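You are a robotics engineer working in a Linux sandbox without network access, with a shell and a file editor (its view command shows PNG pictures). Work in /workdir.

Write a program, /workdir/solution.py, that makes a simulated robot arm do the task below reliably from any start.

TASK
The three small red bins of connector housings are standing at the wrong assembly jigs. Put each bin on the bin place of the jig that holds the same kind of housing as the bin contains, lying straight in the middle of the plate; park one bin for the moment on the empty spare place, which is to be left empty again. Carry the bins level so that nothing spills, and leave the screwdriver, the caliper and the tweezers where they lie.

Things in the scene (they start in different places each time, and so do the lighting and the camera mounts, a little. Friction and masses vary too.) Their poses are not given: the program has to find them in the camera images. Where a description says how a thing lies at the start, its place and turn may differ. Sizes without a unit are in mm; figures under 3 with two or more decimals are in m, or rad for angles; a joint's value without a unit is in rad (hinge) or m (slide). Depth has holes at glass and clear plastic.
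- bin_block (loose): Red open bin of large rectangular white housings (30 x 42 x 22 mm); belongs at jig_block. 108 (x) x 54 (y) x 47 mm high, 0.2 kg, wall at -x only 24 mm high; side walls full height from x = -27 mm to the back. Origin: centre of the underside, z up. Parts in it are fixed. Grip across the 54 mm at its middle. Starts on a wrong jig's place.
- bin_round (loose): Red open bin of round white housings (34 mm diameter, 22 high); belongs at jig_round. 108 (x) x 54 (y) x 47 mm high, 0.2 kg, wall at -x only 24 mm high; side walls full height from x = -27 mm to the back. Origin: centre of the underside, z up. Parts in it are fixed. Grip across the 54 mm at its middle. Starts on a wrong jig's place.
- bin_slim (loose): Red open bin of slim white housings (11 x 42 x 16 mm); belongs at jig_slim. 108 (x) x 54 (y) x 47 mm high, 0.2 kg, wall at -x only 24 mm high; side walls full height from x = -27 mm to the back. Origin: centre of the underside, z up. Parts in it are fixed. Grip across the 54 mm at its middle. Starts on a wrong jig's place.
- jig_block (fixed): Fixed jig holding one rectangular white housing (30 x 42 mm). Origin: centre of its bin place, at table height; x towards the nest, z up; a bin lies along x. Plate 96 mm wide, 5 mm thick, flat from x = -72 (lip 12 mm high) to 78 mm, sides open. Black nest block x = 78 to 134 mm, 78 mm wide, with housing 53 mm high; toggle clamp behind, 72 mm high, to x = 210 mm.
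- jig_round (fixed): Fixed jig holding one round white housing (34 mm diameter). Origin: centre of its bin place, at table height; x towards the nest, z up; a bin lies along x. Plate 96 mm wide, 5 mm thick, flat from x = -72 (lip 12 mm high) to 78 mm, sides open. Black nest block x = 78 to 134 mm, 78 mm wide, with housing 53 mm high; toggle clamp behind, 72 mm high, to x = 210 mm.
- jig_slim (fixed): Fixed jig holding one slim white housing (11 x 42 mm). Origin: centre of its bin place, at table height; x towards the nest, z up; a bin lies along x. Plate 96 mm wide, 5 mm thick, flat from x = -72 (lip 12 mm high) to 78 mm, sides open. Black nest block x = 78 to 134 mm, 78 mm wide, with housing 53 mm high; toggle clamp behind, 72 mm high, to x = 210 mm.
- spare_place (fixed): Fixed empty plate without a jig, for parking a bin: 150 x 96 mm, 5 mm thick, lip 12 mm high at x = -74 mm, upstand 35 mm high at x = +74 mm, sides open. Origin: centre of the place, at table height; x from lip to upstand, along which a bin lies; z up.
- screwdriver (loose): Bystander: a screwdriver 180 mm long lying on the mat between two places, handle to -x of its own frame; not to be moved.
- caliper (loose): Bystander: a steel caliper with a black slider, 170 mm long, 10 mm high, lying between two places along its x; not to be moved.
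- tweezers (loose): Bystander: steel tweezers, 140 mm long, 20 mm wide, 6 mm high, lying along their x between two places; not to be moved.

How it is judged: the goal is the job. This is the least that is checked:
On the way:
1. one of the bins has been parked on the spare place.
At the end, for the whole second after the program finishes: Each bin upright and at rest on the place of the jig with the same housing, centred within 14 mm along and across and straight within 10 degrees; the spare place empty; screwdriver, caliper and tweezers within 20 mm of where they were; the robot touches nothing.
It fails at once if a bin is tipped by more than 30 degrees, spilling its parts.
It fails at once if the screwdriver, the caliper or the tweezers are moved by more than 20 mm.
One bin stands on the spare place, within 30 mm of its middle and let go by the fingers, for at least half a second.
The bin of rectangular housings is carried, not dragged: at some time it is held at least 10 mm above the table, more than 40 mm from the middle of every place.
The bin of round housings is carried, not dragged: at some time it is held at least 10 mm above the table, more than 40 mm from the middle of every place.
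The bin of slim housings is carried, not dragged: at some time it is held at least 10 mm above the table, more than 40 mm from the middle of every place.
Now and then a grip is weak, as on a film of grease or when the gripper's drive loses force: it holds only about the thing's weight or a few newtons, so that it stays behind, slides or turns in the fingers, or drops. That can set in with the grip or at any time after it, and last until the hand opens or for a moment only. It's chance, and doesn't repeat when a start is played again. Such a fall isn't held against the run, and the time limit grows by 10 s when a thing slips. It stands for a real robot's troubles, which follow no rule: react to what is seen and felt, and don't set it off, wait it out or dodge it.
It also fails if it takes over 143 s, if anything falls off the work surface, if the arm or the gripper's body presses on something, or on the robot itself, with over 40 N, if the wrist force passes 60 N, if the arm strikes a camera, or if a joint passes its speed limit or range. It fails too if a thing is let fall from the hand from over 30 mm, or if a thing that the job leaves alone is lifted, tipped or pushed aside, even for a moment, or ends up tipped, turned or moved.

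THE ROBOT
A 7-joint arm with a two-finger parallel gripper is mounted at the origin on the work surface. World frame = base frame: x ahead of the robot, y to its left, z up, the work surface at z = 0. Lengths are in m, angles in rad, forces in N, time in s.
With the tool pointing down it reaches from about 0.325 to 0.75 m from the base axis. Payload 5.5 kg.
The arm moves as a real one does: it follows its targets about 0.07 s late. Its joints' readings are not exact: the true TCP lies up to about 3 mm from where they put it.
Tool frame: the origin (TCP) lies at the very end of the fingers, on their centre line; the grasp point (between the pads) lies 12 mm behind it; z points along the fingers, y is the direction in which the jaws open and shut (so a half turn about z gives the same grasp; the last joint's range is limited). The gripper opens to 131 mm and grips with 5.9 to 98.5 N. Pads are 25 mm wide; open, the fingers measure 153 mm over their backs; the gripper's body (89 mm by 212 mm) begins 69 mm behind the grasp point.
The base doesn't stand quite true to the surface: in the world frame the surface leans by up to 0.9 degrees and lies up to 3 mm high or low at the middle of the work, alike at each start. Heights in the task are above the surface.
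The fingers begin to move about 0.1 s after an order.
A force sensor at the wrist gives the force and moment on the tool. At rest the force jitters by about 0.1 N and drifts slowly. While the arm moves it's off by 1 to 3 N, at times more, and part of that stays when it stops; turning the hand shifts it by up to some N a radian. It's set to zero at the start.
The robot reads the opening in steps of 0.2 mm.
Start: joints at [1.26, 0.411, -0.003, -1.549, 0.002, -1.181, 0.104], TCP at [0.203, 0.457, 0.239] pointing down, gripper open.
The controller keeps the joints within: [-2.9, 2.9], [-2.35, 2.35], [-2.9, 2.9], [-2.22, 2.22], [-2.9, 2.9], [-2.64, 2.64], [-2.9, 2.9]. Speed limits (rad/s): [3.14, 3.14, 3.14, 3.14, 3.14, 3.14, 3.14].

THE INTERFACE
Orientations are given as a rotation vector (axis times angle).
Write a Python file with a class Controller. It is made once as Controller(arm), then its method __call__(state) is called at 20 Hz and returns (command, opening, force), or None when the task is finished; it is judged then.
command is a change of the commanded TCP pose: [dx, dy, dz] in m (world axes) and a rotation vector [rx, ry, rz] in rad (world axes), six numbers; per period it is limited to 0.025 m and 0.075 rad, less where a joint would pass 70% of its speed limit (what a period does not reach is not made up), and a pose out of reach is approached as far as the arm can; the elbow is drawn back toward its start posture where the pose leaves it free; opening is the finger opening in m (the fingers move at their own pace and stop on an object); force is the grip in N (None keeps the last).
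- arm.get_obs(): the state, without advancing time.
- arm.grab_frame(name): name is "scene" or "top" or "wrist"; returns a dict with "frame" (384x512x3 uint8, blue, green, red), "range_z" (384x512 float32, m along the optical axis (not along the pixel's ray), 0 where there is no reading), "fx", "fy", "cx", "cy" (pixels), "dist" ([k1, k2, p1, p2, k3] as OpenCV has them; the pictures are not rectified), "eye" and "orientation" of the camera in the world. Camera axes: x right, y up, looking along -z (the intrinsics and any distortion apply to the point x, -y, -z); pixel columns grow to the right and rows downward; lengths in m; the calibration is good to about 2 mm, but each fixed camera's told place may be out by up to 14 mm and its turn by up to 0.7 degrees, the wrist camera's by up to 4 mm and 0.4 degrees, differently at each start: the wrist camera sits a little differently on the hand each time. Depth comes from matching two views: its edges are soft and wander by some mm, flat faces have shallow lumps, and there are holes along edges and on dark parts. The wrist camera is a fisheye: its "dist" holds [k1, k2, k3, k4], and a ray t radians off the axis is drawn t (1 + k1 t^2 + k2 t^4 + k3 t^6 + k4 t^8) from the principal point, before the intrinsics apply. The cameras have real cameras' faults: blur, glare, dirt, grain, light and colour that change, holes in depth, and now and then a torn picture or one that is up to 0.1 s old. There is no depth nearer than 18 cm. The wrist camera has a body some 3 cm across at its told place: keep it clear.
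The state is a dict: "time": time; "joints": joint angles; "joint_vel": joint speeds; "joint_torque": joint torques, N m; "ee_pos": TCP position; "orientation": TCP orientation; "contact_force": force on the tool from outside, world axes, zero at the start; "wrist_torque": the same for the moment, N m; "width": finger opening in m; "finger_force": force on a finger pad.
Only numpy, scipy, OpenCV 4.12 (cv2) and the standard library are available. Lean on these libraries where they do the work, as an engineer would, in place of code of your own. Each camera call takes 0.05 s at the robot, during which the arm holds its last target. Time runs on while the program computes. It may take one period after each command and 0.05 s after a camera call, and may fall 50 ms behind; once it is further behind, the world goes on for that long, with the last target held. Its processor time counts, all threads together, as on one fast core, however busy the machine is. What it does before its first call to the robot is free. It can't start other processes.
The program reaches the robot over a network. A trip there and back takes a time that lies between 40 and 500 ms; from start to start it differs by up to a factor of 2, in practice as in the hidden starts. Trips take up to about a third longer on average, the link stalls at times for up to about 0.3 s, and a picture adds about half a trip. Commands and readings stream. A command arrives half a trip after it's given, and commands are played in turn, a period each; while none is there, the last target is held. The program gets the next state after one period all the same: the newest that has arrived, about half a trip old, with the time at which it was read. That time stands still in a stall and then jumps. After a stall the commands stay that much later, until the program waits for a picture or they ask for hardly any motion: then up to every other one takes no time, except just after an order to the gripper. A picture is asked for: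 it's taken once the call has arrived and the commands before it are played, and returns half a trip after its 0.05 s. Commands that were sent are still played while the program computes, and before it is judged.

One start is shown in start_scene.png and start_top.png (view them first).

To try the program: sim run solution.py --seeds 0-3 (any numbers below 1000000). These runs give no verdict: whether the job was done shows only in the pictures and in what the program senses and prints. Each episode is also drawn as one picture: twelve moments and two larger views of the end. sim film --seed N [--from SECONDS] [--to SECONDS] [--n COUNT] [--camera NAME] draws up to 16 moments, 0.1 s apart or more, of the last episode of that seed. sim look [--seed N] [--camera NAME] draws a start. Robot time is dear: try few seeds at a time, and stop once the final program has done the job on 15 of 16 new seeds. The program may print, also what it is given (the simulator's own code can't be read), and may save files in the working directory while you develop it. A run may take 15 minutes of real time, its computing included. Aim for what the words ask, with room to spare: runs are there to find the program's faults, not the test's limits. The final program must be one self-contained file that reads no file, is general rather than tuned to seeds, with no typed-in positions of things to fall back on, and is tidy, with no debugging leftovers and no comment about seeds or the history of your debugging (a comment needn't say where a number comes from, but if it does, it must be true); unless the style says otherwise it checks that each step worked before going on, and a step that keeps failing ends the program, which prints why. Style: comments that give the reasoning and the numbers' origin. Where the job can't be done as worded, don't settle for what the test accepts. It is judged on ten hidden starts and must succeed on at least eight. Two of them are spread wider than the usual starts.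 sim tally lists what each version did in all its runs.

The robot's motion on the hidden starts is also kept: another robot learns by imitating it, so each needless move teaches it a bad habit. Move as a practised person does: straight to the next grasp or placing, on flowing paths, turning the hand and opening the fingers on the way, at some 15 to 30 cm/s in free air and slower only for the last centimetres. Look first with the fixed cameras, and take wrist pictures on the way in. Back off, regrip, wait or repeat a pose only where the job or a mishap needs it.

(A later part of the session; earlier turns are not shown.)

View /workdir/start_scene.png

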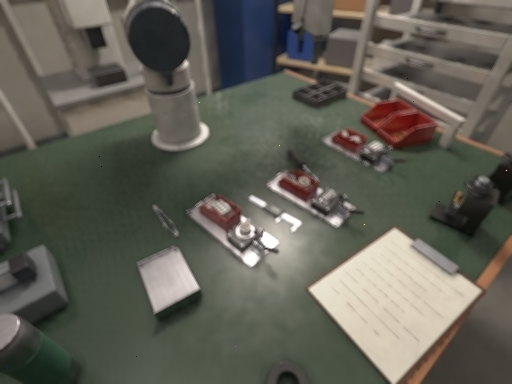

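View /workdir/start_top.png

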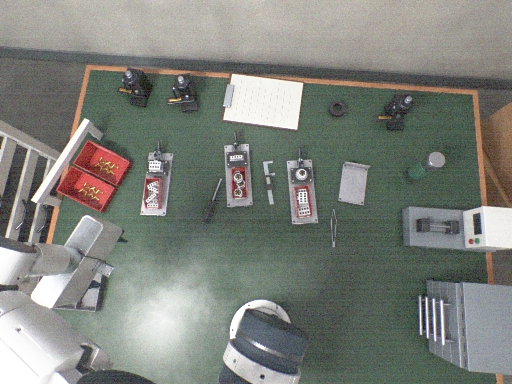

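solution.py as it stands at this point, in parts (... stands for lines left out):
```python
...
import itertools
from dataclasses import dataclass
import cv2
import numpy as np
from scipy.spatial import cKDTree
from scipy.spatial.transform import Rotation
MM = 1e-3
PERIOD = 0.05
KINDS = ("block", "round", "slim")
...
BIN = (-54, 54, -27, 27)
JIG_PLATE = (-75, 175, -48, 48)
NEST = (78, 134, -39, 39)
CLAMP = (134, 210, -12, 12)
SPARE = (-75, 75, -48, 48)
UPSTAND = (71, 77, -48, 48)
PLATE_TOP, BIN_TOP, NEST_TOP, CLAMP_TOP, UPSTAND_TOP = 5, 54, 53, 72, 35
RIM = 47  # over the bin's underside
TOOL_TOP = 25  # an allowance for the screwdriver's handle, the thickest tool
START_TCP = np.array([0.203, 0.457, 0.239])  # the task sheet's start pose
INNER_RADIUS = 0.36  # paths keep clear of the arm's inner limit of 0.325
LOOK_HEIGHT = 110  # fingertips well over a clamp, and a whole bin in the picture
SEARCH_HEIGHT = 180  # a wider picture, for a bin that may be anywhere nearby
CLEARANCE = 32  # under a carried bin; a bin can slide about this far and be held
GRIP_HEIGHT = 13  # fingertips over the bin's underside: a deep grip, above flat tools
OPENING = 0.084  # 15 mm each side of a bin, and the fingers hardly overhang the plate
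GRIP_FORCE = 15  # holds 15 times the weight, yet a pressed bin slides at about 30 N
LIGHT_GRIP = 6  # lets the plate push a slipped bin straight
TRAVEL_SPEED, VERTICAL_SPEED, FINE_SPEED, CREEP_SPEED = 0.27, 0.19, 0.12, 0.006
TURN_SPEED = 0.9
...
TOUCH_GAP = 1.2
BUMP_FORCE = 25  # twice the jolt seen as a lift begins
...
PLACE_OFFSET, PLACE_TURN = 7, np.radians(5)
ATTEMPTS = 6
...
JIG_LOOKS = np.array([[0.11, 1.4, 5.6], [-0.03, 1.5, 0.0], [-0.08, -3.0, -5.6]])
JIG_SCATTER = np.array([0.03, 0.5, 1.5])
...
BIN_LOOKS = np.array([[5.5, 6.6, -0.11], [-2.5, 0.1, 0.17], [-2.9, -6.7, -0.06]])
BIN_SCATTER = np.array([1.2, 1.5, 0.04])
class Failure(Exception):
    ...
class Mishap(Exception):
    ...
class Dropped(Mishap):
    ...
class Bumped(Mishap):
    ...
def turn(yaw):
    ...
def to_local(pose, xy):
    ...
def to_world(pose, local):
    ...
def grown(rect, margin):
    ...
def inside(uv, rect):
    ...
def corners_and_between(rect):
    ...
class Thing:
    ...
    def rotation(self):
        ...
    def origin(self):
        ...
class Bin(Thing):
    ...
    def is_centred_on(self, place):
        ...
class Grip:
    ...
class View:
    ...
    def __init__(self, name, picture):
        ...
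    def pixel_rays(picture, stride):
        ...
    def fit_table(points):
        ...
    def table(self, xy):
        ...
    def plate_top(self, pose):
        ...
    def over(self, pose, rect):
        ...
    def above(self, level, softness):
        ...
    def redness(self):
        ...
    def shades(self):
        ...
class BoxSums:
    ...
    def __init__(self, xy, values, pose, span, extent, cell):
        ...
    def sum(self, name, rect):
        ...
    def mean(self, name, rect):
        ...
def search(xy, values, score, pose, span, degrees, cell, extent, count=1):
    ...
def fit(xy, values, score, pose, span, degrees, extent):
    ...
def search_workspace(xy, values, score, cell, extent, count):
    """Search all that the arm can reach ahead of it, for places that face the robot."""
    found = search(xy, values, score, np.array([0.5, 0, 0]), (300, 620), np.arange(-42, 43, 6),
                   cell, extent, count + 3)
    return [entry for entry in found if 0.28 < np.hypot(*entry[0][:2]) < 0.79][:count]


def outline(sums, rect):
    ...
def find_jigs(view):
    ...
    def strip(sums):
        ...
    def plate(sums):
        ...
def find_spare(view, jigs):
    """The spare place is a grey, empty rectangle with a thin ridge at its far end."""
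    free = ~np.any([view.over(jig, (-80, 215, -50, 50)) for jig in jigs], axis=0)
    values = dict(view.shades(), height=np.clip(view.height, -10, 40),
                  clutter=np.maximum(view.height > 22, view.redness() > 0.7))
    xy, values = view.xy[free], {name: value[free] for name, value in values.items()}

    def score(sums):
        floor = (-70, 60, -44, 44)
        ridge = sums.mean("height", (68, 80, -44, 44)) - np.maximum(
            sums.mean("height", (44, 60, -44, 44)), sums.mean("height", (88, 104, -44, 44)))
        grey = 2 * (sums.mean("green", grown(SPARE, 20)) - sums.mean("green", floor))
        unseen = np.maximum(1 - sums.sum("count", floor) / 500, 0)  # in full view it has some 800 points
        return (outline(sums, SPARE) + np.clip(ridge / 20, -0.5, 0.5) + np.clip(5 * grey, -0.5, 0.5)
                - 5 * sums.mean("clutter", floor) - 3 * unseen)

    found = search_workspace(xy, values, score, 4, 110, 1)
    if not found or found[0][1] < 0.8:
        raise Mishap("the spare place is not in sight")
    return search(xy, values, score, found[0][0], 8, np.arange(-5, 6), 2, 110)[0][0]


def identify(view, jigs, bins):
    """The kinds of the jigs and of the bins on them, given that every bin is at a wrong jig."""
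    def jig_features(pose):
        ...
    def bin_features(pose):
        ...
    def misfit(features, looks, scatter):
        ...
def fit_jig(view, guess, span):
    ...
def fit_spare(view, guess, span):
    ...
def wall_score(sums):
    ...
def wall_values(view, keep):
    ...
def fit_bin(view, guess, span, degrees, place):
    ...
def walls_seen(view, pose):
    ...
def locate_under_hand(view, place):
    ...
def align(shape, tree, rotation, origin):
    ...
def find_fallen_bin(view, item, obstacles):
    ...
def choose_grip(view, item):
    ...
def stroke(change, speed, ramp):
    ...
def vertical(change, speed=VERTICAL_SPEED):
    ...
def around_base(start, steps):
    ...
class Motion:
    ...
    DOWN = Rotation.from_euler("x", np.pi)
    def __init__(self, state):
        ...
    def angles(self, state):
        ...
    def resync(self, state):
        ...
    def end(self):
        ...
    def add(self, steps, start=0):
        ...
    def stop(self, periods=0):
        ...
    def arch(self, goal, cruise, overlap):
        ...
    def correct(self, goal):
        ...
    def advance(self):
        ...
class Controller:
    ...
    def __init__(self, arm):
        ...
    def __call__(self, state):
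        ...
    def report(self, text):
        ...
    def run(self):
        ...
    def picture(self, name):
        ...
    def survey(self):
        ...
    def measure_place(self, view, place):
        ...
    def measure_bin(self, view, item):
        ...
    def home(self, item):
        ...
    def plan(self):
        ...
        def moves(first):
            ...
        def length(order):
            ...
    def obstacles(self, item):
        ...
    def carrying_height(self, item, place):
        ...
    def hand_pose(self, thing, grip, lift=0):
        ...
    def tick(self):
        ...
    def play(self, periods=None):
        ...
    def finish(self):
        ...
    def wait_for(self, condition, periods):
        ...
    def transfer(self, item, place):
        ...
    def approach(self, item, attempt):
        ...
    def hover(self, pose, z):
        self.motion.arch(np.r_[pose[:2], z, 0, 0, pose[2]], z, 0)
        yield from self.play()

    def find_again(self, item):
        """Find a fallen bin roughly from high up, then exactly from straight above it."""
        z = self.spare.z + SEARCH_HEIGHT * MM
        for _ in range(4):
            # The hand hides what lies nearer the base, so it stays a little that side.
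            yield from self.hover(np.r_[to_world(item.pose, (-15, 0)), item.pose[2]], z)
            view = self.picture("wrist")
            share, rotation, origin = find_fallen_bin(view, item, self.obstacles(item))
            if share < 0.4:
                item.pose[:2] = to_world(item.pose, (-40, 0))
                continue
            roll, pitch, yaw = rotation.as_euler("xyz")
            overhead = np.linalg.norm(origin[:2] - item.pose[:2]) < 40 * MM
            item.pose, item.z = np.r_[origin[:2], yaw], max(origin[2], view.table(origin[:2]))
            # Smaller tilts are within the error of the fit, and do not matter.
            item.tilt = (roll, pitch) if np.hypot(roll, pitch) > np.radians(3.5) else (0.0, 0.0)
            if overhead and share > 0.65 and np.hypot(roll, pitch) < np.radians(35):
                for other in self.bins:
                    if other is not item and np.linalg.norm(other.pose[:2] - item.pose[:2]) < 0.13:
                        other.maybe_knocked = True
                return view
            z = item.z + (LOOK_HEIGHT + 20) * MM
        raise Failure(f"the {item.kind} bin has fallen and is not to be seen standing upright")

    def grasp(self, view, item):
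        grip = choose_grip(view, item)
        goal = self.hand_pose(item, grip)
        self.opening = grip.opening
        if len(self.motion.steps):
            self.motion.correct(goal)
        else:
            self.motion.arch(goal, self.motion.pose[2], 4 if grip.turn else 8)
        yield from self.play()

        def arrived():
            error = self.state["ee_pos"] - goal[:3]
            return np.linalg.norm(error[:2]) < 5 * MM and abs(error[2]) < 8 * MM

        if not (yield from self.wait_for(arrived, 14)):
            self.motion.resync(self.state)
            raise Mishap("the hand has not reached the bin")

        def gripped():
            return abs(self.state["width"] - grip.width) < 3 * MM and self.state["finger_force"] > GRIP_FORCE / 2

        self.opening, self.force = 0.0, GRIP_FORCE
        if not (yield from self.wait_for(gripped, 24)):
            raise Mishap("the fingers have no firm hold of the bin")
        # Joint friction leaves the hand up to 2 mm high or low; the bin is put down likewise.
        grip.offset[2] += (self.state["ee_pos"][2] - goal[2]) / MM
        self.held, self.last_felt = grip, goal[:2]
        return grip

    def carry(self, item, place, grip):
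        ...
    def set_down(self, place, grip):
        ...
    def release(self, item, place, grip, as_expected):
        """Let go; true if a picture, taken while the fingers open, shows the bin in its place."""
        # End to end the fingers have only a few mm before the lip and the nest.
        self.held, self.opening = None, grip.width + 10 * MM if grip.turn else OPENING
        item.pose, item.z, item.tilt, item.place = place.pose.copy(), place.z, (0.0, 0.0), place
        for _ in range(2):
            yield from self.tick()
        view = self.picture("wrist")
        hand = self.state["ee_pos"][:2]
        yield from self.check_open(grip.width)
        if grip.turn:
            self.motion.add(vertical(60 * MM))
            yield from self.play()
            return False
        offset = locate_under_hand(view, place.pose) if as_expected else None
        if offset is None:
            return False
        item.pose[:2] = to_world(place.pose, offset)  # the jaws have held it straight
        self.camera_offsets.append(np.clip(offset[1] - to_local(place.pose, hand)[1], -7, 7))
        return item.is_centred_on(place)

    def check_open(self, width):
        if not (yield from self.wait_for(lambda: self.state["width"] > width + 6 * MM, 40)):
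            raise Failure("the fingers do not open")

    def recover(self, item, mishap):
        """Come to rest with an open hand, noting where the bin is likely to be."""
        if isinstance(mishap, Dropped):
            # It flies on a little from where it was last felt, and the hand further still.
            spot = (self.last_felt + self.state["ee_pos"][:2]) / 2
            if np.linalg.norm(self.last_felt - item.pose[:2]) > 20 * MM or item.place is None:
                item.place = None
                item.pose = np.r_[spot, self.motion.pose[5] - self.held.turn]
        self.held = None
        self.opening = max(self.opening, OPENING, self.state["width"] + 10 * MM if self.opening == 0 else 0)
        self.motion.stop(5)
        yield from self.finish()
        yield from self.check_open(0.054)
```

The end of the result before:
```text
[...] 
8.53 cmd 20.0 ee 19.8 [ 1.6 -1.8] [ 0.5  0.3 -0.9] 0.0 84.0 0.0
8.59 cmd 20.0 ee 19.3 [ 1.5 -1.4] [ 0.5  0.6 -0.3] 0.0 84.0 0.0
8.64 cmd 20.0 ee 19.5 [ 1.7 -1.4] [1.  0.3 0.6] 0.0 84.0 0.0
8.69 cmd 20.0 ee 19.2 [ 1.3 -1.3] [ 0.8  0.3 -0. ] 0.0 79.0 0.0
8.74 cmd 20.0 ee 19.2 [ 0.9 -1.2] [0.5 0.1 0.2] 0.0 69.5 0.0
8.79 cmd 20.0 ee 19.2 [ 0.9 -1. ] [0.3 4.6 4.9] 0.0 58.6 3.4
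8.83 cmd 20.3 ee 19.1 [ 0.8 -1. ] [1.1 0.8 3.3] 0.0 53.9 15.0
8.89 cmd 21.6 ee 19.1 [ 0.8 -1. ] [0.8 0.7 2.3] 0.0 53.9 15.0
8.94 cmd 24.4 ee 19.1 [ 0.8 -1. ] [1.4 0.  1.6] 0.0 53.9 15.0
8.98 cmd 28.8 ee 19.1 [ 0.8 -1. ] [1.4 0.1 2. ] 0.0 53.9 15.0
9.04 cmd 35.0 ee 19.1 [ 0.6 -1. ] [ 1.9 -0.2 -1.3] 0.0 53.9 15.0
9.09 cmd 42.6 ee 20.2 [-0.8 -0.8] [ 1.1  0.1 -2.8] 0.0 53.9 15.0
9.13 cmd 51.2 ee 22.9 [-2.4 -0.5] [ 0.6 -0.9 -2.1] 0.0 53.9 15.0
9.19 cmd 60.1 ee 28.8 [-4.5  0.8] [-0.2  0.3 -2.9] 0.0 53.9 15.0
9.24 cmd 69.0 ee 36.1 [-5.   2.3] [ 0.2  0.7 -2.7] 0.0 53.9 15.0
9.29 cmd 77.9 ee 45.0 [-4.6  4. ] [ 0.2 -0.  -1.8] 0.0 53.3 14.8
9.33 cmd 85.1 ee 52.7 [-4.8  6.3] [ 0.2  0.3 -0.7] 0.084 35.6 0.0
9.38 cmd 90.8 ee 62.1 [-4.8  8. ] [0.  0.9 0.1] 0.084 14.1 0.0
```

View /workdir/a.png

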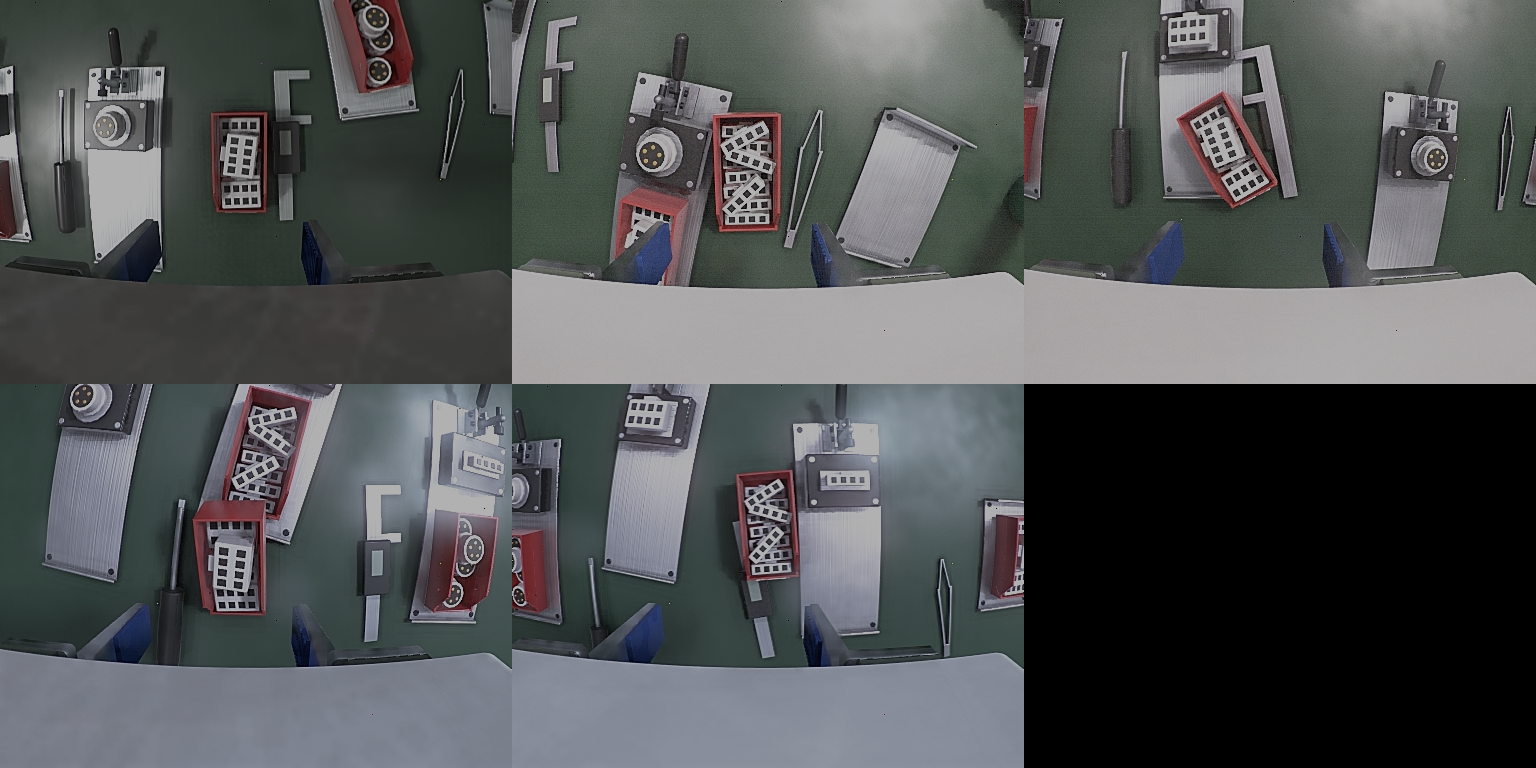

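```bash
cd /workdir; python3 - <<'E'
s=open('solution.py').read()
def rep(a,b):
    global s
    assert s.count(a)==1,(a,s.count(a)); s=s.replace(a,b)
def between(a,b,new):
    global s
    i=s.index(a);j=s.index(b,i);s=s[:i]+new+s[j:]
between('''        floor = (-70, 60, -44, 44)''','''    return search(xy, values, score, found[0][0], 8''','''        floor = (-70, 60, -44, 44)
        # Both halves must rise, so that a tool lying along the plate makes no ridge.
        ridge = np.minimum(*(sums.mean("height", (68, 80, *half)) - np.maximum(
            sums.mean("height", (44, 60, *half)), sums.mean("height", (88, 104, *half)))
            for half in ((-44, -8), (8, 44))))
        step = sums.mean("height", floor) - sums.mean("height", grown(floor, 30))
        grey = sums.mean("green", grown(SPARE, 20)) - sums.mean("green", floor)
        unseen = np.maximum(1 - sums.sum("count", floor) / 500, 0)  # in full view it has some 800 points
        # Shape and colour weigh alike, so that either finds it where the other fails.
        shape = np.clip(ridge / 10, -0.5, 1) + np.clip(step / 4, -0.5, 0.4)
        colour = outline(sums, SPARE) + np.clip(10 * grey, -0.5, 0.4)
        return shape + colour - 5 * sums.mean("clutter", floor) - 3 * unseen

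    found = search_workspace(xy, values, score, 4, 110, 1)
    if not found or found[0][1] < 0.8:
        raise Mishap("the spare place is not in sight")
''')
rep('''            if share < 0.4:
''','''            if share < 0.45:
''')
open('solution.py','w').write(s)
E
cat > t9.py <<'E'
import solution as S,pickle,glob,time,numpy as np
sw=S.search_workspace
def sw2(xy,values,score,cell,extent,count):
    r=sw(xy,values,score,cell,extent,count+1);print([round(float(a[1]),2) for a in r][count-1:],end=' ');return r[:count]
S.search_workspace=sw2
F=[pickle.load(open(p,'rb'))['top'][1] for p in sorted(glob.glob('d/c*.pkl'))]
for f in F:
    v=S.View('top',f);jigs=S.find_jigs(v);sp=S.find_spare(v,jigs)
    v.bgr[:]=255
    try: print(np.linalg.norm(S.find_spare(v,jigs)[:2]-sp[:2]).round(3),sp.round(3))
    except S.Mishap: print('miss')
E
python3 t9.py
```

```text
[2.99, 1.93] [2.13, 1.0] [1.32, 1.08] 0.003 [0.435 0.333 0.157]
[3.0, 1.9] [2.28, 0.98] [1.19, 0.68] 0.0 [0.42  0.282 0.052]
[2.93, 2.17] [2.13, 0.77] [0.98, 0.6] 0.006 [ 0.568 -0.408 -0.052]
[2.94, 2.14] [2.58, 0.87] [1.43, 0.85] 0.004 [ 0.522  0.002 -0.122]
[2.92, 1.93] [2.49] [1.4, 0.77] 0.006 [0.536 0.253 0.157]
[2.97, 2.02] [2.59, 0.75] [1.27, 0.64] 0.0 [ 0.418 -0.408  0.017]
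[2.94, 2.01] [2.38] [1.16, 0.74] 0.008 [ 0.64   0.086 -0.052]
[2.85, 2.1] [2.6, 0.78] [1.38, 0.85] 0.008 [0.555 0.016 0.087]
[2.92, 1.96] [2.54, 0.89] [1.24, 0.66] 0.002 [ 0.39   0.392 -0.017]
[2.92, 1.97] [2.57, 0.95] [1.38, 0.76] 0.0 [ 0.477 -0.035  0.087]
[2.95, 1.93] [2.53, 0.93] [1.29, 0.65] 0.004 [ 0.612 -0.372  0.07 ]
[2.86, 2.08] [2.17] [1.33, 0.67] 0.002 [ 0.486 -0.283  0.052]
[2.87, 1.94] [2.7, 0.7] [1.4, 0.62] 0.006 [ 0.524  0.092 -0.017]
[2.86, 2.25] [2.49, 0.75] [1.42, 0.58] 0.008 [ 0.58  -0.328 -0.017]
[2.95, 1.85] [2.15, 0.71] [1.32, 0.77] 0.006 [ 0.56  -0.342 -0.017]
[3.01, 2.0] [1.63, 0.98] [1.14, 0.67] 0.001 [ 0.522 -0.301  0.087]
```

```bash
cd /workdir; python3 - <<'E'
s=open('solution.py').read()
def rep(a,b):
    global s
    assert s.count(a)==1,(a,s.count(a)); s=s.replace(a,b)
rep("count + 3)","count + 5)")
s=s[:s.index("    def recover(")]+'''    def recover(self, item, mishap):
        """Run out the motion and open the hand, noting where the bin is likely to be."""
        self.motion.stop(5)
        if isinstance(mishap, Dropped):
            if item.place is None or np.linalg.norm(self.last_felt - item.pose[:2]) > 20 * MM:
                # It flies on a little from where it was last felt, and the hand further still.
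                spot = (self.last_felt + self.state["ee_pos"][:2]) / 2
                item.place, item.pose = None, np.r_[spot, self.motion.pose[5] - self.held.turn]
            self.held, self.opening = None, OPENING
        elif self.opening == 0:
            # The fingers must be off the bin before the hand rises.
            self.opening = max(OPENING, self.state["width"] + 10 * MM)
            yield from self.check_open()
'''
rep('''    def check_open(self, width):
        if not (yield from self.wait_for(lambda: self.state["width"] > width + 6 * MM, 40)):''','''    def check_open(self, width=None):
        """Wait until the fingers are wider than a width, by default nearly as wide as ordered."""
        width = width or self.opening - 4 * MM
        if not (yield from self.wait_for(lambda: self.state["width"] > width, 40)):''')
rep("self.check_open(grip.width)","self.check_open(grip.width + 6 * MM)")
rep('''z, 0)
        yield from self.play()
''','''z, 0)
        yield from self.play()
        yield from self.check_open()  # shut fingers would hide the bin
''')
rep('''            if share < 0.45:
                item.pose[:2] = to_world(item.pose, (-40, 0))
                continue
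            roll, pitch, yaw = rotation.as_euler("xyz")
''','''            if share < 0.5:
                item.pose[:2] = to_world(item.pose, (-25, 0))
                continue
            roll, pitch, yaw = rotation.as_euler("xyz")
''')
rep("        for _ in range(4):\n            # The hand hides","        for _ in range(3):\n            # The hand hides")
open('solution.py','w').write(s)
E
cat >> inj.py <<'E'
E
cp inj.py inj2.py; cat >> inj2.py <<'E'
_h=choose_grip; _n=[0]
def choose_grip(view,item):
    _n[0]+=1
    if _n[0] in (1,3):
        print('forced end to end')
        return Grip(np.array([0.,0,10]),.128,.108,np.copysign(np.pi / 2, np.arctan2(item.pose[1], item.pose[0]) - item.pose[2]))
    return _h(view,item)
Controller.count=2
E
cat solution.py devtail.py inj2.py > dev2.py; sim run dev2.py --seeds 16-17
```

```text
seed 16: ran (37.16 s, 0.31 s of it while the program computed)
  peaks (forces smoothed over 0.04 s; joint_speed as a share of its limit): {'wrist_N': 7.41, 'joint_speed': 0.26}
  printed:
      0.0 s  slim bin at block jig, block bin at round jig, round bin at slim jig
    forced end to end
      9.3 s  the round bin may not lie right; looking again
     11.8 s  round bin on the spare place, off by 1 mm along, -3 mm across, 0 degrees
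     17.6 s  slim bin on the slim place, off by 1 mm along, 1 mm across, 0 degrees
    forced end to end
     27.2 s  the block bin may not lie right; looking again
     29.7 s  block bin on the block place, off by -2 mm along, -1 mm across, 0 degrees
     34.9 s  round bin on the round place, off by 1 mm along, -0 mm across, 0 degrees
     34.9 s  done: every bin is at its own jig and the spare place is empty
    file 30630 offs [0.5 0.6] cpu [0.35, 0.04, 0.02, 0.04, 0.05, 0.04, 0.02]
seed 17: ran (40.43 s, 0.35 s of it while the program computed)
  peaks (forces smoothed over 0.04 s; joint_speed as a share of its limit): {'wrist_N': 10.98, 'joint_speed': 0.27}
  printed:
      0.0 s  round bin at slim jig, block bin at round jig, slim bin at block jig
    forced end to end
      9.0 s  the round bin may not lie right; looking again
     11.5 s  round bin on the spare place, off by -3 mm along, 3 mm across, 1 degrees
     20.1 s  slim bin on the slim place, off by 0 mm along, 0 mm across, 0 degrees
    forced end to end
     29.3 s  the block bin may not lie right; looking again
     32.0 s  block bin on the block place, off by 4 mm along, -1 mm across, -1 degrees
     38.2 s  round bin on the round place, off by 0 mm along, -0 mm across, 0 degrees
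     38.2 s  done: every bin is at its own jig and the spare place is empty
    file 30631 offs [ 0.  -0.4] cpu [0.4, 0.04, 0.02, 0.04, 0.04, 0.04, 0.02]
seed 16 drawn, picture: /workdir/pics/film_36_16.png
seed 17 drawn, picture: /workdir/pics/film_36_17.png
2 run
```

```bash
cd /workdir; sed -n '1,145p' solution.py; echo ......; sed -n '/^# -* motion/,$p' solution.py | sed -n '1,100p'
```

```bash
cd /workdir; sed -n '/^class Controller/,$p' solution.py; awk 'length>120' solution.py
```

```text
"""Put three bins of connector housings at their own jigs, by way of a spare place.

The top camera finds the places and tells the kinds of housing apart. Its pose
may be out by some 25 mm at the table, so each bin and place is measured again
in a wrist picture on the way in. Depth carries the measurements, because glare
can bleach the red of a bin to white. The arm moves by overlapping smooth
strokes, and a picture's correction is one more stroke added to them.

World poses are (x, y, yaw) in m and rad; coordinates within a thing and
heights above the table are in mm.
"""
import itertools
from dataclasses import dataclass

import cv2
import numpy as np
from scipy.spatial import cKDTree
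from scipy.spatial.transform import Rotation

MM = 1e-3
PERIOD = 0.05
KINDS = ("block", "round", "slim")

# Footprints (x0, x1, y0, y1) and heights from the task sheet. The ends of a
# jig's plate and the clamp's width were read from wrist pictures.
BIN = (-54, 54, -27, 27)
JIG_PLATE = (-75, 175, -48, 48)
NEST = (78, 134, -39, 39)
CLAMP = (134, 210, -12, 12)
SPARE = (-75, 75, -48, 48)
UPSTAND = (71, 77, -48, 48)
PLATE_TOP, BIN_TOP, NEST_TOP, CLAMP_TOP, UPSTAND_TOP = 5, 54, 53, 72, 35
RIM = 47  # over the bin's underside
TOOL_TOP = 25  # an allowance for the screwdriver's handle, the thickest tool

START_TCP = np.array([0.203, 0.457, 0.239])  # the task sheet's start pose
INNER_RADIUS = 0.36  # paths keep clear of the arm's inner limit of 0.325
LOOK_HEIGHT = 110  # fingertips well over a clamp, and a whole bin in the picture
SEARCH_HEIGHT = 180  # a wider picture, for a bin that may be anywhere nearby
CLEARANCE = 32  # under a carried bin; a bin can slide about this far and be held
GRIP_HEIGHT = 13  # fingertips over the bin's underside: a deep grip, above flat tools
OPENING = 0.084  # 15 mm each side of a bin, and the fingers hardly overhang the plate
GRIP_FORCE = 15  # holds 15 times the weight, yet a pressed bin slides at about 30 N
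LIGHT_GRIP = 6  # lets the plate push a slipped bin straight
TRAVEL_SPEED, VERTICAL_SPEED, FINE_SPEED, CREEP_SPEED = 0.27, 0.19, 0.12, 0.006
TURN_SPEED = 0.9
# The arm yields only about 1 mm in 6 N and a touch is felt some 0.2 s late, so a
# descent ends this far over the plate and creeps the rest.
TOUCH_GAP = 1.2
BUMP_FORCE = 25  # twice the jolt seen as a lift begins
# A bin counts as placed within half of the 14 mm and 10 degrees allowed.
PLACE_OFFSET, PLACE_TURN = 7, np.radians(5)
ATTEMPTS = 6

# How each kind differs from the mean of the three in a top picture, with the
# scatter of each feature, as measured on sample pictures. Comparing within one
# picture cancels its exposure and its depth offset.
# A jig's housing: white share of the nest, spread of the white along x, height.
JIG_LOOKS = np.array([[0.11, 1.4, 5.6], [-0.03, 1.5, 0.0], [-0.08, -3.0, -5.6]])
JIG_SCATTER = np.array([0.03, 0.5, 1.5])
# A bin's contents: mean height, height of the pile's top, share of red floor.
BIN_LOOKS = np.array([[5.5, 6.6, -0.11], [-2.5, 0.1, 0.17], [-2.9, -6.7, -0.06]])
BIN_SCATTER = np.array([1.2, 1.5, 0.04])


class Failure(Exception):
    """The job cannot go on."""


class Mishap(Exception):
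    """A step went wrong and is worth another try."""


class Dropped(Mishap):
    """The fingers have lost the bin."""


class Bumped(Mishap):
    """The hand or its load has met something where free air was expected."""


# ---------------------------------------------------------------- geometry

def turn(yaw):
    c, s = np.cos(yaw), np.sin(yaw)
    return np.array([[c, -s], [s, c]])


def to_local(pose, xy):
    return (xy - pose[:2]) @ turn(pose[2]) / MM


def to_world(pose, local):
    return np.asarray(local) * MM @ turn(pose[2]).T + pose[:2]


def grown(rect, margin):
    return (rect[0] - margin, rect[1] + margin, rect[2] - margin, rect[3] + margin)


def inside(uv, rect):
    u, v = uv[..., 0], uv[..., 1]
    return (u > rect[0]) & (u < rect[1]) & (v > rect[2]) & (v < rect[3])


def corners_and_between(rect):
    """A grid of points over a footprint, fine enough that no bin fits between."""
    return np.array(list(itertools.product(np.linspace(*rect[:2], 4), np.linspace(*rect[2:], 3))))


@dataclass(eq=False)
class Thing:
    """A place or a bin; z is the top of a plate or the underside of a bin."""

    pose: np.ndarray
    z: float
    kind: str = "spare"
    tilt: tuple = (0.0, 0.0)
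    seen_close: bool = False

    def rotation(self):
        return Rotation.from_euler("xyz", [*self.tilt, self.pose[2]])

    def origin(self):
        return np.r_[self.pose[:2], self.z]


@dataclass(eq=False)
class Bin(Thing):
    place: Thing = None  # where it stands; None after a fall
    shape: np.ndarray = None  # its points, contents included, in its own frame
    maybe_knocked: bool = False

    def is_centred_on(self, place):
        return (abs(to_local(place.pose, self.pose[:2])).max() < PLACE_OFFSET
                and abs(self.pose[2] - place.pose[2]) < PLACE_TURN and not any(self.tilt))


@dataclass
class Grip:
    """How the hand holds a bin: the fingertips' place in the bin's frame, and the jaws."""

    offset: np.ndarray
    opening: float
    width: float = 0.054
......
# ------------------------------------------------------------------ motion

def stroke(change, speed, ramp):
    """A change of pose as one step a period, easing in and out over ramp periods."""
    seconds = max(np.linalg.norm(change[:3]) / speed, np.linalg.norm(change[3:]) / TURN_SPEED)
    ramp = int(np.clip(np.ceil(ramp * np.sqrt(seconds / 0.15)), 3, ramp))  # tiny moves need less easing
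    steady = np.ones(max(int(np.ceil(seconds / PERIOD)), ramp // 2))
    profile = np.convolve(steady, np.sin(np.pi * (np.arange(ramp) + 0.5) / ramp))
    return np.outer(profile / profile.sum(), change)


def vertical(change, speed=VERTICAL_SPEED):
    return stroke(np.array([0, 0, change, 0, 0, 0]), speed, 8)


def around_base(start, steps):
    """Bow a straight stroke outwards if it would pass inside the arm's reach."""
    path = start[:2] + np.cumsum(steps[:, :2], axis=0)
    radius = np.linalg.norm(path, axis=1)
    nearest = radius.argmin()
    if radius[nearest] >= min(INNER_RADIUS, radius[0], radius[-1]):
        return steps
    progress = np.cumsum(np.linalg.norm(steps[:, :2], axis=1))
    bow = np.sin(np.pi * progress / progress[-1]) * (INNER_RADIUS - radius[nearest])
    steps[:, :2] += np.outer(np.diff(bow, prepend=0), path[nearest] / radius[nearest])
    return steps


class Motion:
    """The commanded hand pose (x, y, z, roll, pitch, yaw) and the steps still to be sent."""

    DOWN = Rotation.from_euler("x", np.pi)

    def __init__(self, state):
        # The first reading lies some mm from the start pose that the controller is holding.
        at_start = np.linalg.norm(state["ee_pos"] - START_TCP) < 0.01
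        self.pose = np.r_[START_TCP if at_start else state["ee_pos"], 0, 0, self.angles(state)[2]]
        self.steps = np.zeros((0, 6))

    def angles(self, state):
        return (Rotation.from_rotvec(state["orientation"]) * self.DOWN.inv()).as_euler("xyz")

    def resync(self, state):
        """What the controller could not follow is not made up; at rest the reading shows it."""
        if np.linalg.norm(state["ee_pos"] - self.pose[:3]) > 2 * MM:
            self.pose = np.r_[state["ee_pos"], self.angles(state)]

    def end(self):
        return self.pose + self.steps.sum(0)

    def add(self, steps, start=0):
        missing = max(start + len(steps) - len(self.steps), 0)
        self.steps = np.vstack([self.steps, np.zeros((missing, 6))])
        self.steps[start:start + len(steps)] += steps

    def stop(self, periods=0):
        """Forget the plan, running out over a few periods.

        A descent runs out upwards: the arm trails its commands by up to 35 mm,
        and there may now be something under the fingers.
        """
        step = self.steps[0].copy() if len(self.steps) else np.zeros(6)
        step[2] = abs(step[2])
        self.steps = np.outer(np.linspace(1, 0, periods + 2)[1:-1], step)

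    def arch(self, goal, cruise, overlap):
        """Plan up to the cruise height, across and down to the goal, with rounded corners.

        The descent begins overlap periods before the way across ends; returns
        the number of periods until then.
        """
        here = self.end()
        start = 0
        across = goal - here
        across[2] = min(cruise - here[2], 0)
        if cruise > here[2]:
            rise = vertical(cruise - here[2])
            # Setting off 45 mm under the cruise height, or once 27 mm are won, the slow
            # start of the way across leaves time to get clear of the bin and the nest.
            enough = min(max(cruise - here[2] - 0.045, 0.027), 0.6 * (cruise - here[2]))
            start = int(np.searchsorted(np.cumsum(rise[:, 2]), enough))
            self.add(rise)
        steps = around_base(here, stroke(across, TRAVEL_SPEED, 10))
        self.add(steps, start)
        descent = start + max(len(steps) - overlap, 0)
        if goal[2] < cruise:
            self.add(vertical(goal[2] - cruise), descent)
        return descent

    def correct(self, goal):
        """Blend in a change of goal, or pause the descent if it would be made too late."""
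        change = goal - self.end()
        # The first 35 mm over a bin or a nest are for correcting; 8 mm need no room at all.
        room = self.pose[2] - goal[2] - 0.055
        if np.linalg.norm(change[:2]) < max(8 * MM, room / 3) and abs(change[5]) < np.radians(8):
            self.add(stroke(change, FINE_SPEED, 5))
        else:
            self.stop()
            self.arch(goal, self.pose[2], 4)
```

```text
class Controller:
    """The job is one generator that yields a command each period."""

    def __init__(self, arm):
        self.arm = arm
        self.job = self.run()
        self.state = self.motion = None
        self.opening, self.force = OPENING, GRIP_FORCE
        self.held = None  # the grip, while a bin is in the hand
        self.last_felt = None  # where the fingers last felt it
        self.jigs, self.bins, self.spare = [], [], None
        # How far to the side of the fingers' middle the wrist camera shows a bin held in them.
        self.camera_offsets = []

    def __call__(self, state):
        self.state = state
        if self.motion is None:
            self.motion = Motion(state)
        command = next(self.job, None)
        return None if command is None else (command, self.opening, self.force)

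    def report(self, text):
        print(f"{self.state['time']:5.1f} s  {text}")

    def run(self):
        try:
            self.survey()
            for item, place in self.plan():
                yield from self.transfer(item, place)
            # A falling bin may have knocked one that was already done.
            for item in self.bins:
                if item.maybe_knocked:
                    yield from self.transfer(item, self.home(item))
            self.report("done: every bin is at its own jig and the spare place is empty")
        except Failure as failure:
            self.report(f"giving up: {failure}")
        self.motion.stop()
        self.motion.add(vertical(max(LOOK_HEIGHT * MM - self.motion.pose[2], 0)))
        while len(self.motion.steps):
            yield self.motion.advance()

    # ---- looking

    def picture(self, name):
        return View(name, self.arm.grab_frame(name))

    def survey(self):
        for _ in range(ATTEMPTS):
            try:
                view = self.picture("top")
                jigs = find_jigs(view)
                spare = find_spare(view, jigs)
                bins = [fit_bin(view, jig, 12, 9, jig) for jig in jigs]
                jig_kinds, bin_kinds = identify(view, jigs, bins)
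                break
            except Mishap as mishap:
                self.report(mishap)
        else:
            raise Failure("the top camera does not show the scene well enough")
        self.spare = Thing(spare, view.plate_top(spare))
        self.jigs = [Thing(pose, view.plate_top(pose), kind) for pose, kind in zip(jigs, jig_kinds)]
        self.bins = [Bin(pose, jig.z, kind, place=jig) for pose, kind, jig in zip(bins, bin_kinds, self.jigs)]
        self.report(", ".join(f"{item.kind} bin at {item.place.kind} jig" for item in self.bins))

    def measure_place(self, view, place):
        """Fit a place in a wrist picture, and let those not yet seen so close share its correction."""
        span = 24 if any(jig.seen_close for jig in self.jigs) else 42
        pose = (fit_spare if place is self.spare else fit_jig)(view, place.pose, span)
        shift = pose[:2] - place.pose[:2]
        if not place.seen_close:
            for thing in [self.spare] + self.jigs + self.bins:
                if not thing.seen_close:
                    thing.pose = thing.pose + np.r_[shift, 0]
                    thing.z = view.plate_top(thing.pose)
        place.pose, place.z, place.seen_close = pose, view.plate_top(pose), True

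    def measure_bin(self, view, item):
        """Fit a bin that stands on its place, and keep its shape in case it should fall."""
        self.measure_place(view, item.place)
        span, degrees = (36, 27) if item.maybe_knocked else (21, 12)
        pose = fit_bin(view, item.pose, span, degrees, item.place.pose)
        if not walls_seen(view, pose):
            raise Mishap(f"the {item.kind} bin is not where it was expected")
        item.pose, item.z, item.tilt = pose, item.place.z, (0.0, 0.0)
        item.seen_close, item.maybe_knocked = True, False
        body = view.over(pose, grown(BIN, 1)) & (view.height > 7) & (view.height < BIN_TOP + 5)
        item.shape = item.rotation().inv().apply(view.xyz[body] - item.origin())

    # ---- planning

    def home(self, item):
        return next(jig for jig in self.jigs if jig.kind == item.kind)

    def plan(self):
        """Park one bin, fill each jig as it comes free, and take the order with the shortest way."""
        def moves(first):
            by_kind = {item.kind: item for item in self.bins}
            second = by_kind[first.place.kind]
            third = by_kind[second.place.kind]
            return [(first, self.spare)] + [(item, self.home(item)) for item in (second, third, first)]

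        def length(order):
            sources = [item.place for item, _ in order[:3]] + [self.spare]
            stops = [self.motion.pose[:2]]
            for source, (_, place) in zip(sources, order):
                stops += [source.pose[:2], place.pose[:2]]
            return np.linalg.norm(np.diff(stops, axis=0), axis=1).sum()

        return min(map(moves, self.bins), key=length)

    def obstacles(self, item):
        """(pose, footprint, height) of everything that stands up, but for one bin."""
        return ([(jig.pose, NEST, NEST_TOP) for jig in self.jigs]
                + [(jig.pose, CLAMP, CLAMP_TOP) for jig in self.jigs]
                + [(self.spare.pose, UPSTAND, UPSTAND_TOP)]
                + [(other.pose, BIN, BIN_TOP) for other in self.bins if other is not item])

    def carrying_height(self, item, place):
        """World z for the bin's underside: no higher than what lies on the way calls for."""
        floor = max(item.z, place.z)
        if np.linalg.norm(place.pose[:2] - item.pose[:2]) < 30 * MM:
            return floor + 18 * MM  # only setting it right: over the lip is enough
        way = np.linspace(item.pose, place.pose, 40)
        tops = [TOOL_TOP]
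        for pose, rect, top in self.obstacles(item):
            points = to_world(pose, corners_and_between(rect))
            if any(inside(to_local(spot, points), grown(BIN, 8)).any() for spot in way):
                tops.append(top)
        return floor + (max(tops) - PLATE_TOP + CLEARANCE) * MM

    def hand_pose(self, thing, grip, lift=0):
        """The hand's pose with a grip on a bin, or on a bin lift mm over a place."""
        side = np.median(self.camera_offsets) if self.camera_offsets else 0
        position = thing.origin() + thing.rotation().apply((grip.offset + [0, -side, lift]) * MM)
        return np.r_[position, (thing.rotation() * Rotation.from_euler("z", grip.turn)).as_euler("xyz")]

    # ---- moving

    def tick(self):
        """Send one step, then check the reading for a lost bin."""
        yield self.motion.advance()
        if self.held is None:
            return
        if self.state["width"] < self.held.width - 4 * MM:
            raise Dropped("the bin has slipped out of the fingers")
        if self.state["finger_force"] > 0.5:
            self.last_felt = self.state["ee_pos"][:2]

    def play(self, periods=None):
        """Follow the plan through free air, for a number of periods or to its end."""
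        for _ in range(len(self.motion.steps) if periods is None else periods):
            yield from self.tick()
            if np.linalg.norm(self.state["contact_force"]) > BUMP_FORCE:
                self.motion.stop()
                self.motion.add(vertical(20 * MM))
                yield from self.finish()
                raise Bumped("the hand has met something in its way")

    def finish(self):
        while len(self.motion.steps):
            yield from self.tick()

    def wait_for(self, condition, periods):
        for _ in range(periods):
            if condition():
                return True
            yield from self.tick()
        return condition()

    def transfer(self, item, place):
        """Bring a bin to the middle of a place, starting again from where a mishap leaves it."""
        for attempt in range(ATTEMPTS):
            try:
                view = yield from (self.approach(item, attempt) if item.place else self.find_again(item))
                if item.is_centred_on(place):
                    self.motion.stop(3)
                    item.place = place
                    break
                grip = yield from self.grasp(view, item)
                yield from self.carry(item, place, grip)
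                as_expected = yield from self.set_down(place, grip)
                if (yield from self.release(item, place, grip, as_expected)):
                    break
                self.report(f"the {item.kind} bin may not lie right; looking again")
            except Mishap as mishap:
                self.report(mishap)
                yield from self.recover(item, mishap)
        else:
            raise Failure(f"the {item.kind} bin could not be put down in {ATTEMPTS} attempts")
        along, across = to_local(place.pose, item.pose[:2])
        self.report(f"{item.kind} bin on the {place.kind} place, off by {along:.0f} mm along, "
                    f"{across:.0f} mm across, {np.degrees(item.pose[2] - place.pose[2]):.0f} degrees")

    def approach(self, item, attempt):
        """Head for a bin and measure it in a picture taken just as the descent begins."""
        # The first approach needs a wider picture and more room to correct.
        height = LOOK_HEIGHT if any(jig.seen_close for jig in self.jigs) else SEARCH_HEIGHT
        cruise = item.z + (height - PLATE_TOP) * MM
        if attempt or item.maybe_knocked:
            yield from self.hover(item.pose, cruise)
        else:
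            goal = self.hand_pose(item, Grip(np.array([0, 0, GRIP_HEIGHT]), OPENING))
            yield from self.play(self.motion.arch(goal, cruise, 6) + 3)
        view = self.picture("wrist")
        try:
            self.measure_bin(view, item)
        except Mishap:
            if item.shape is not None:
                item.place = None  # known by its shape, it can be searched for
            raise
        return view

    def hover(self, pose, z):
        self.motion.arch(np.r_[pose[:2], z, 0, 0, pose[2]], z, 0)
        yield from self.play()
        yield from self.check_open()  # shut fingers would hide the bin

    def find_again(self, item):
        """Find a fallen bin roughly from high up, then exactly from straight above it."""
        z = self.spare.z + SEARCH_HEIGHT * MM
        for _ in range(3):
            # The hand hides what lies nearer the base, so it stays a little that side.
            yield from self.hover(np.r_[to_world(item.pose, (-15, 0)), item.pose[2]], z)
            view = self.picture("wrist")
            share, rotation, origin = find_fallen_bin(view, item, self.obstacles(item))
            if share < 0.5:
                item.pose[:2] = to_world(item.pose, (-25, 0))
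                continue
            roll, pitch, yaw = rotation.as_euler("xyz")
            overhead = np.linalg.norm(origin[:2] - item.pose[:2]) < 40 * MM
            item.pose, item.z = np.r_[origin[:2], yaw], max(origin[2], view.table(origin[:2]))
            # Smaller tilts are within the error of the fit, and do not matter.
            item.tilt = (roll, pitch) if np.hypot(roll, pitch) > np.radians(3.5) else (0.0, 0.0)
            if overhead and share > 0.65 and np.hypot(roll, pitch) < np.radians(35):
                for other in self.bins:
                    if other is not item and np.linalg.norm(other.pose[:2] - item.pose[:2]) < 0.13:
                        other.maybe_knocked = True
                return view
            z = item.z + (LOOK_HEIGHT + 20) * MM
        raise Failure(f"the {item.kind} bin has fallen and is not to be seen standing upright")

    def grasp(self, view, item):
        grip = choose_grip(view, item)
        goal = self.hand_pose(item, grip)
        self.opening = grip.opening
        if len(self.motion.steps):
            self.motion.correct(goal)
        else:
            self.motion.arch(goal, self.motion.pose[2], 4 if grip.turn else 8)
        yield from self.play()

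        def arrived():
            error = self.state["ee_pos"] - goal[:3]
            return np.linalg.norm(error[:2]) < 5 * MM and abs(error[2]) < 8 * MM

        if not (yield from self.wait_for(arrived, 14)):
            self.motion.resync(self.state)
            raise Mishap("the hand has not reached the bin")

        def gripped():
            return abs(self.state["width"] - grip.width) < 3 * MM and self.state["finger_force"] > GRIP_FORCE / 2

        self.opening, self.force = 0.0, GRIP_FORCE
        if not (yield from self.wait_for(gripped, 24)):
            raise Mishap("the fingers have no firm hold of the bin")
        # Joint friction leaves the hand up to 2 mm high or low; the bin is put down likewise.
        grip.offset[2] += (self.state["ee_pos"][2] - goal[2]) / MM
        self.held, self.last_felt = grip, goal[:2]
        return grip

    def carry(self, item, place, grip):
        """Take a bin, level, to where its descent onto a plate has just begun."""
        cruise = self.carrying_height(item, place) + grip.offset[2] * MM
        for _ in range(2):
            try:
                goal = self.hand_pose(place, grip, TOUCH_GAP)
                yield from self.play(self.motion.arch(goal, cruise, 7 if place.seen_close else 5) + 2)
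                break
            except Bumped as bump:
                self.report(bump)
                cruise += 35 * MM  # the bin may be hanging low in the fingers
        else:
            raise Failure("the way to the place is blocked")
        if place.seen_close:
            return
        for _ in range(ATTEMPTS):
            try:
                self.measure_place(self.picture("wrist"), place)
                self.motion.correct(self.hand_pose(place, grip, TOUCH_GAP))
                return
            except Mishap as mishap:
                self.report(mishap)
        raise Failure("the place for the bin cannot be found")

    def set_down(self, place, grip):
        """Finish the descent by feel; true if the bin touched the plate when it should."""
        goal = self.hand_pose(place, grip)
        creep = np.tile([0, 0, -CREEP_SPEED * PERIOD, 0, 0, 0], (30, 1))
        self.motion.add(creep, max(len(self.motion.steps) - 3, 0))
        hanging = [self.state["contact_force"][2]]
        while True:
            yield from self.tick()
            gap, push = self.state["ee_pos"][2] - goal[2], self.state["contact_force"][2]
            # The creep already sent closes the last fraction of a mm before the fingers move.
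            if gap < 0.6 * MM or push - np.median(hanging) > (3.5 if gap < 3 * MM else 7):
                break
            if not len(self.motion.steps):
                self.report("the hand has not come down to the plate")
                self.motion.resync(self.state)
                return False
            hanging.append(push)
        self.motion.stop()
        if gap < 4 * MM:
            return True
        self.report(f"the bin has touched {gap / MM:.0f} mm early, so it has moved in the fingers")
        self.force = LIGHT_GRIP
        self.motion.add(vertical(goal[2] - self.motion.pose[2], 0.04))
        yield from self.wait_for(lambda: not len(self.motion.steps) or self.state["contact_force"][2] > 40, 40)
        self.motion.stop()
        return False

    def release(self, item, place, grip, as_expected):
        """Let go; true if a picture, taken while the fingers open, shows the bin in its place."""
        # End to end the fingers have only a few mm before the lip and the nest.
        self.held, self.opening = None, grip.width + 10 * MM if grip.turn else OPENING
        item.pose, item.z, item.tilt, item.place = place.pose.copy(), place.z, (0.0, 0.0), place
        for _ in range(2):
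            yield from self.tick()
        view = self.picture("wrist")
        hand = self.state["ee_pos"][:2]
        yield from self.check_open(grip.width + 6 * MM)
        if grip.turn:
            self.motion.add(vertical(60 * MM))
            yield from self.play()
            return False
        offset = locate_under_hand(view, place.pose) if as_expected else None
        if offset is None:
            return False
        item.pose[:2] = to_world(place.pose, offset)  # the jaws have held it straight
        self.camera_offsets.append(np.clip(offset[1] - to_local(place.pose, hand)[1], -7, 7))
        return item.is_centred_on(place)

    def check_open(self, width=None):
        """Wait until the fingers are wider than a width, by default nearly as wide as ordered."""
        width = width or self.opening - 4 * MM
        if not (yield from self.wait_for(lambda: self.state["width"] > width, 40)):
            raise Failure("the fingers do not open")

    def recover(self, item, mishap):
        """Run out the motion and open the hand, noting where the bin is likely to be."""
        self.motion.stop(5)
        if isinstance(mishap, Dropped):
            if item.place is None or np.linalg.norm(self.last_felt - item.pose[:2]) > 20 * MM:
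                # It flies on a little from where it was last felt, and the hand further still.
                spot = (self.last_felt + self.state["ee_pos"][:2]) / 2
                item.place, item.pose = None, np.r_[spot, self.motion.pose[5] - self.held.turn]
            self.held, self.opening = None, OPENING
        elif self.opening == 0:
            # The fingers must be off the bin before the hand rises.
            self.opening = max(OPENING, self.state["width"] + 10 * MM)
            yield from self.check_open()
```

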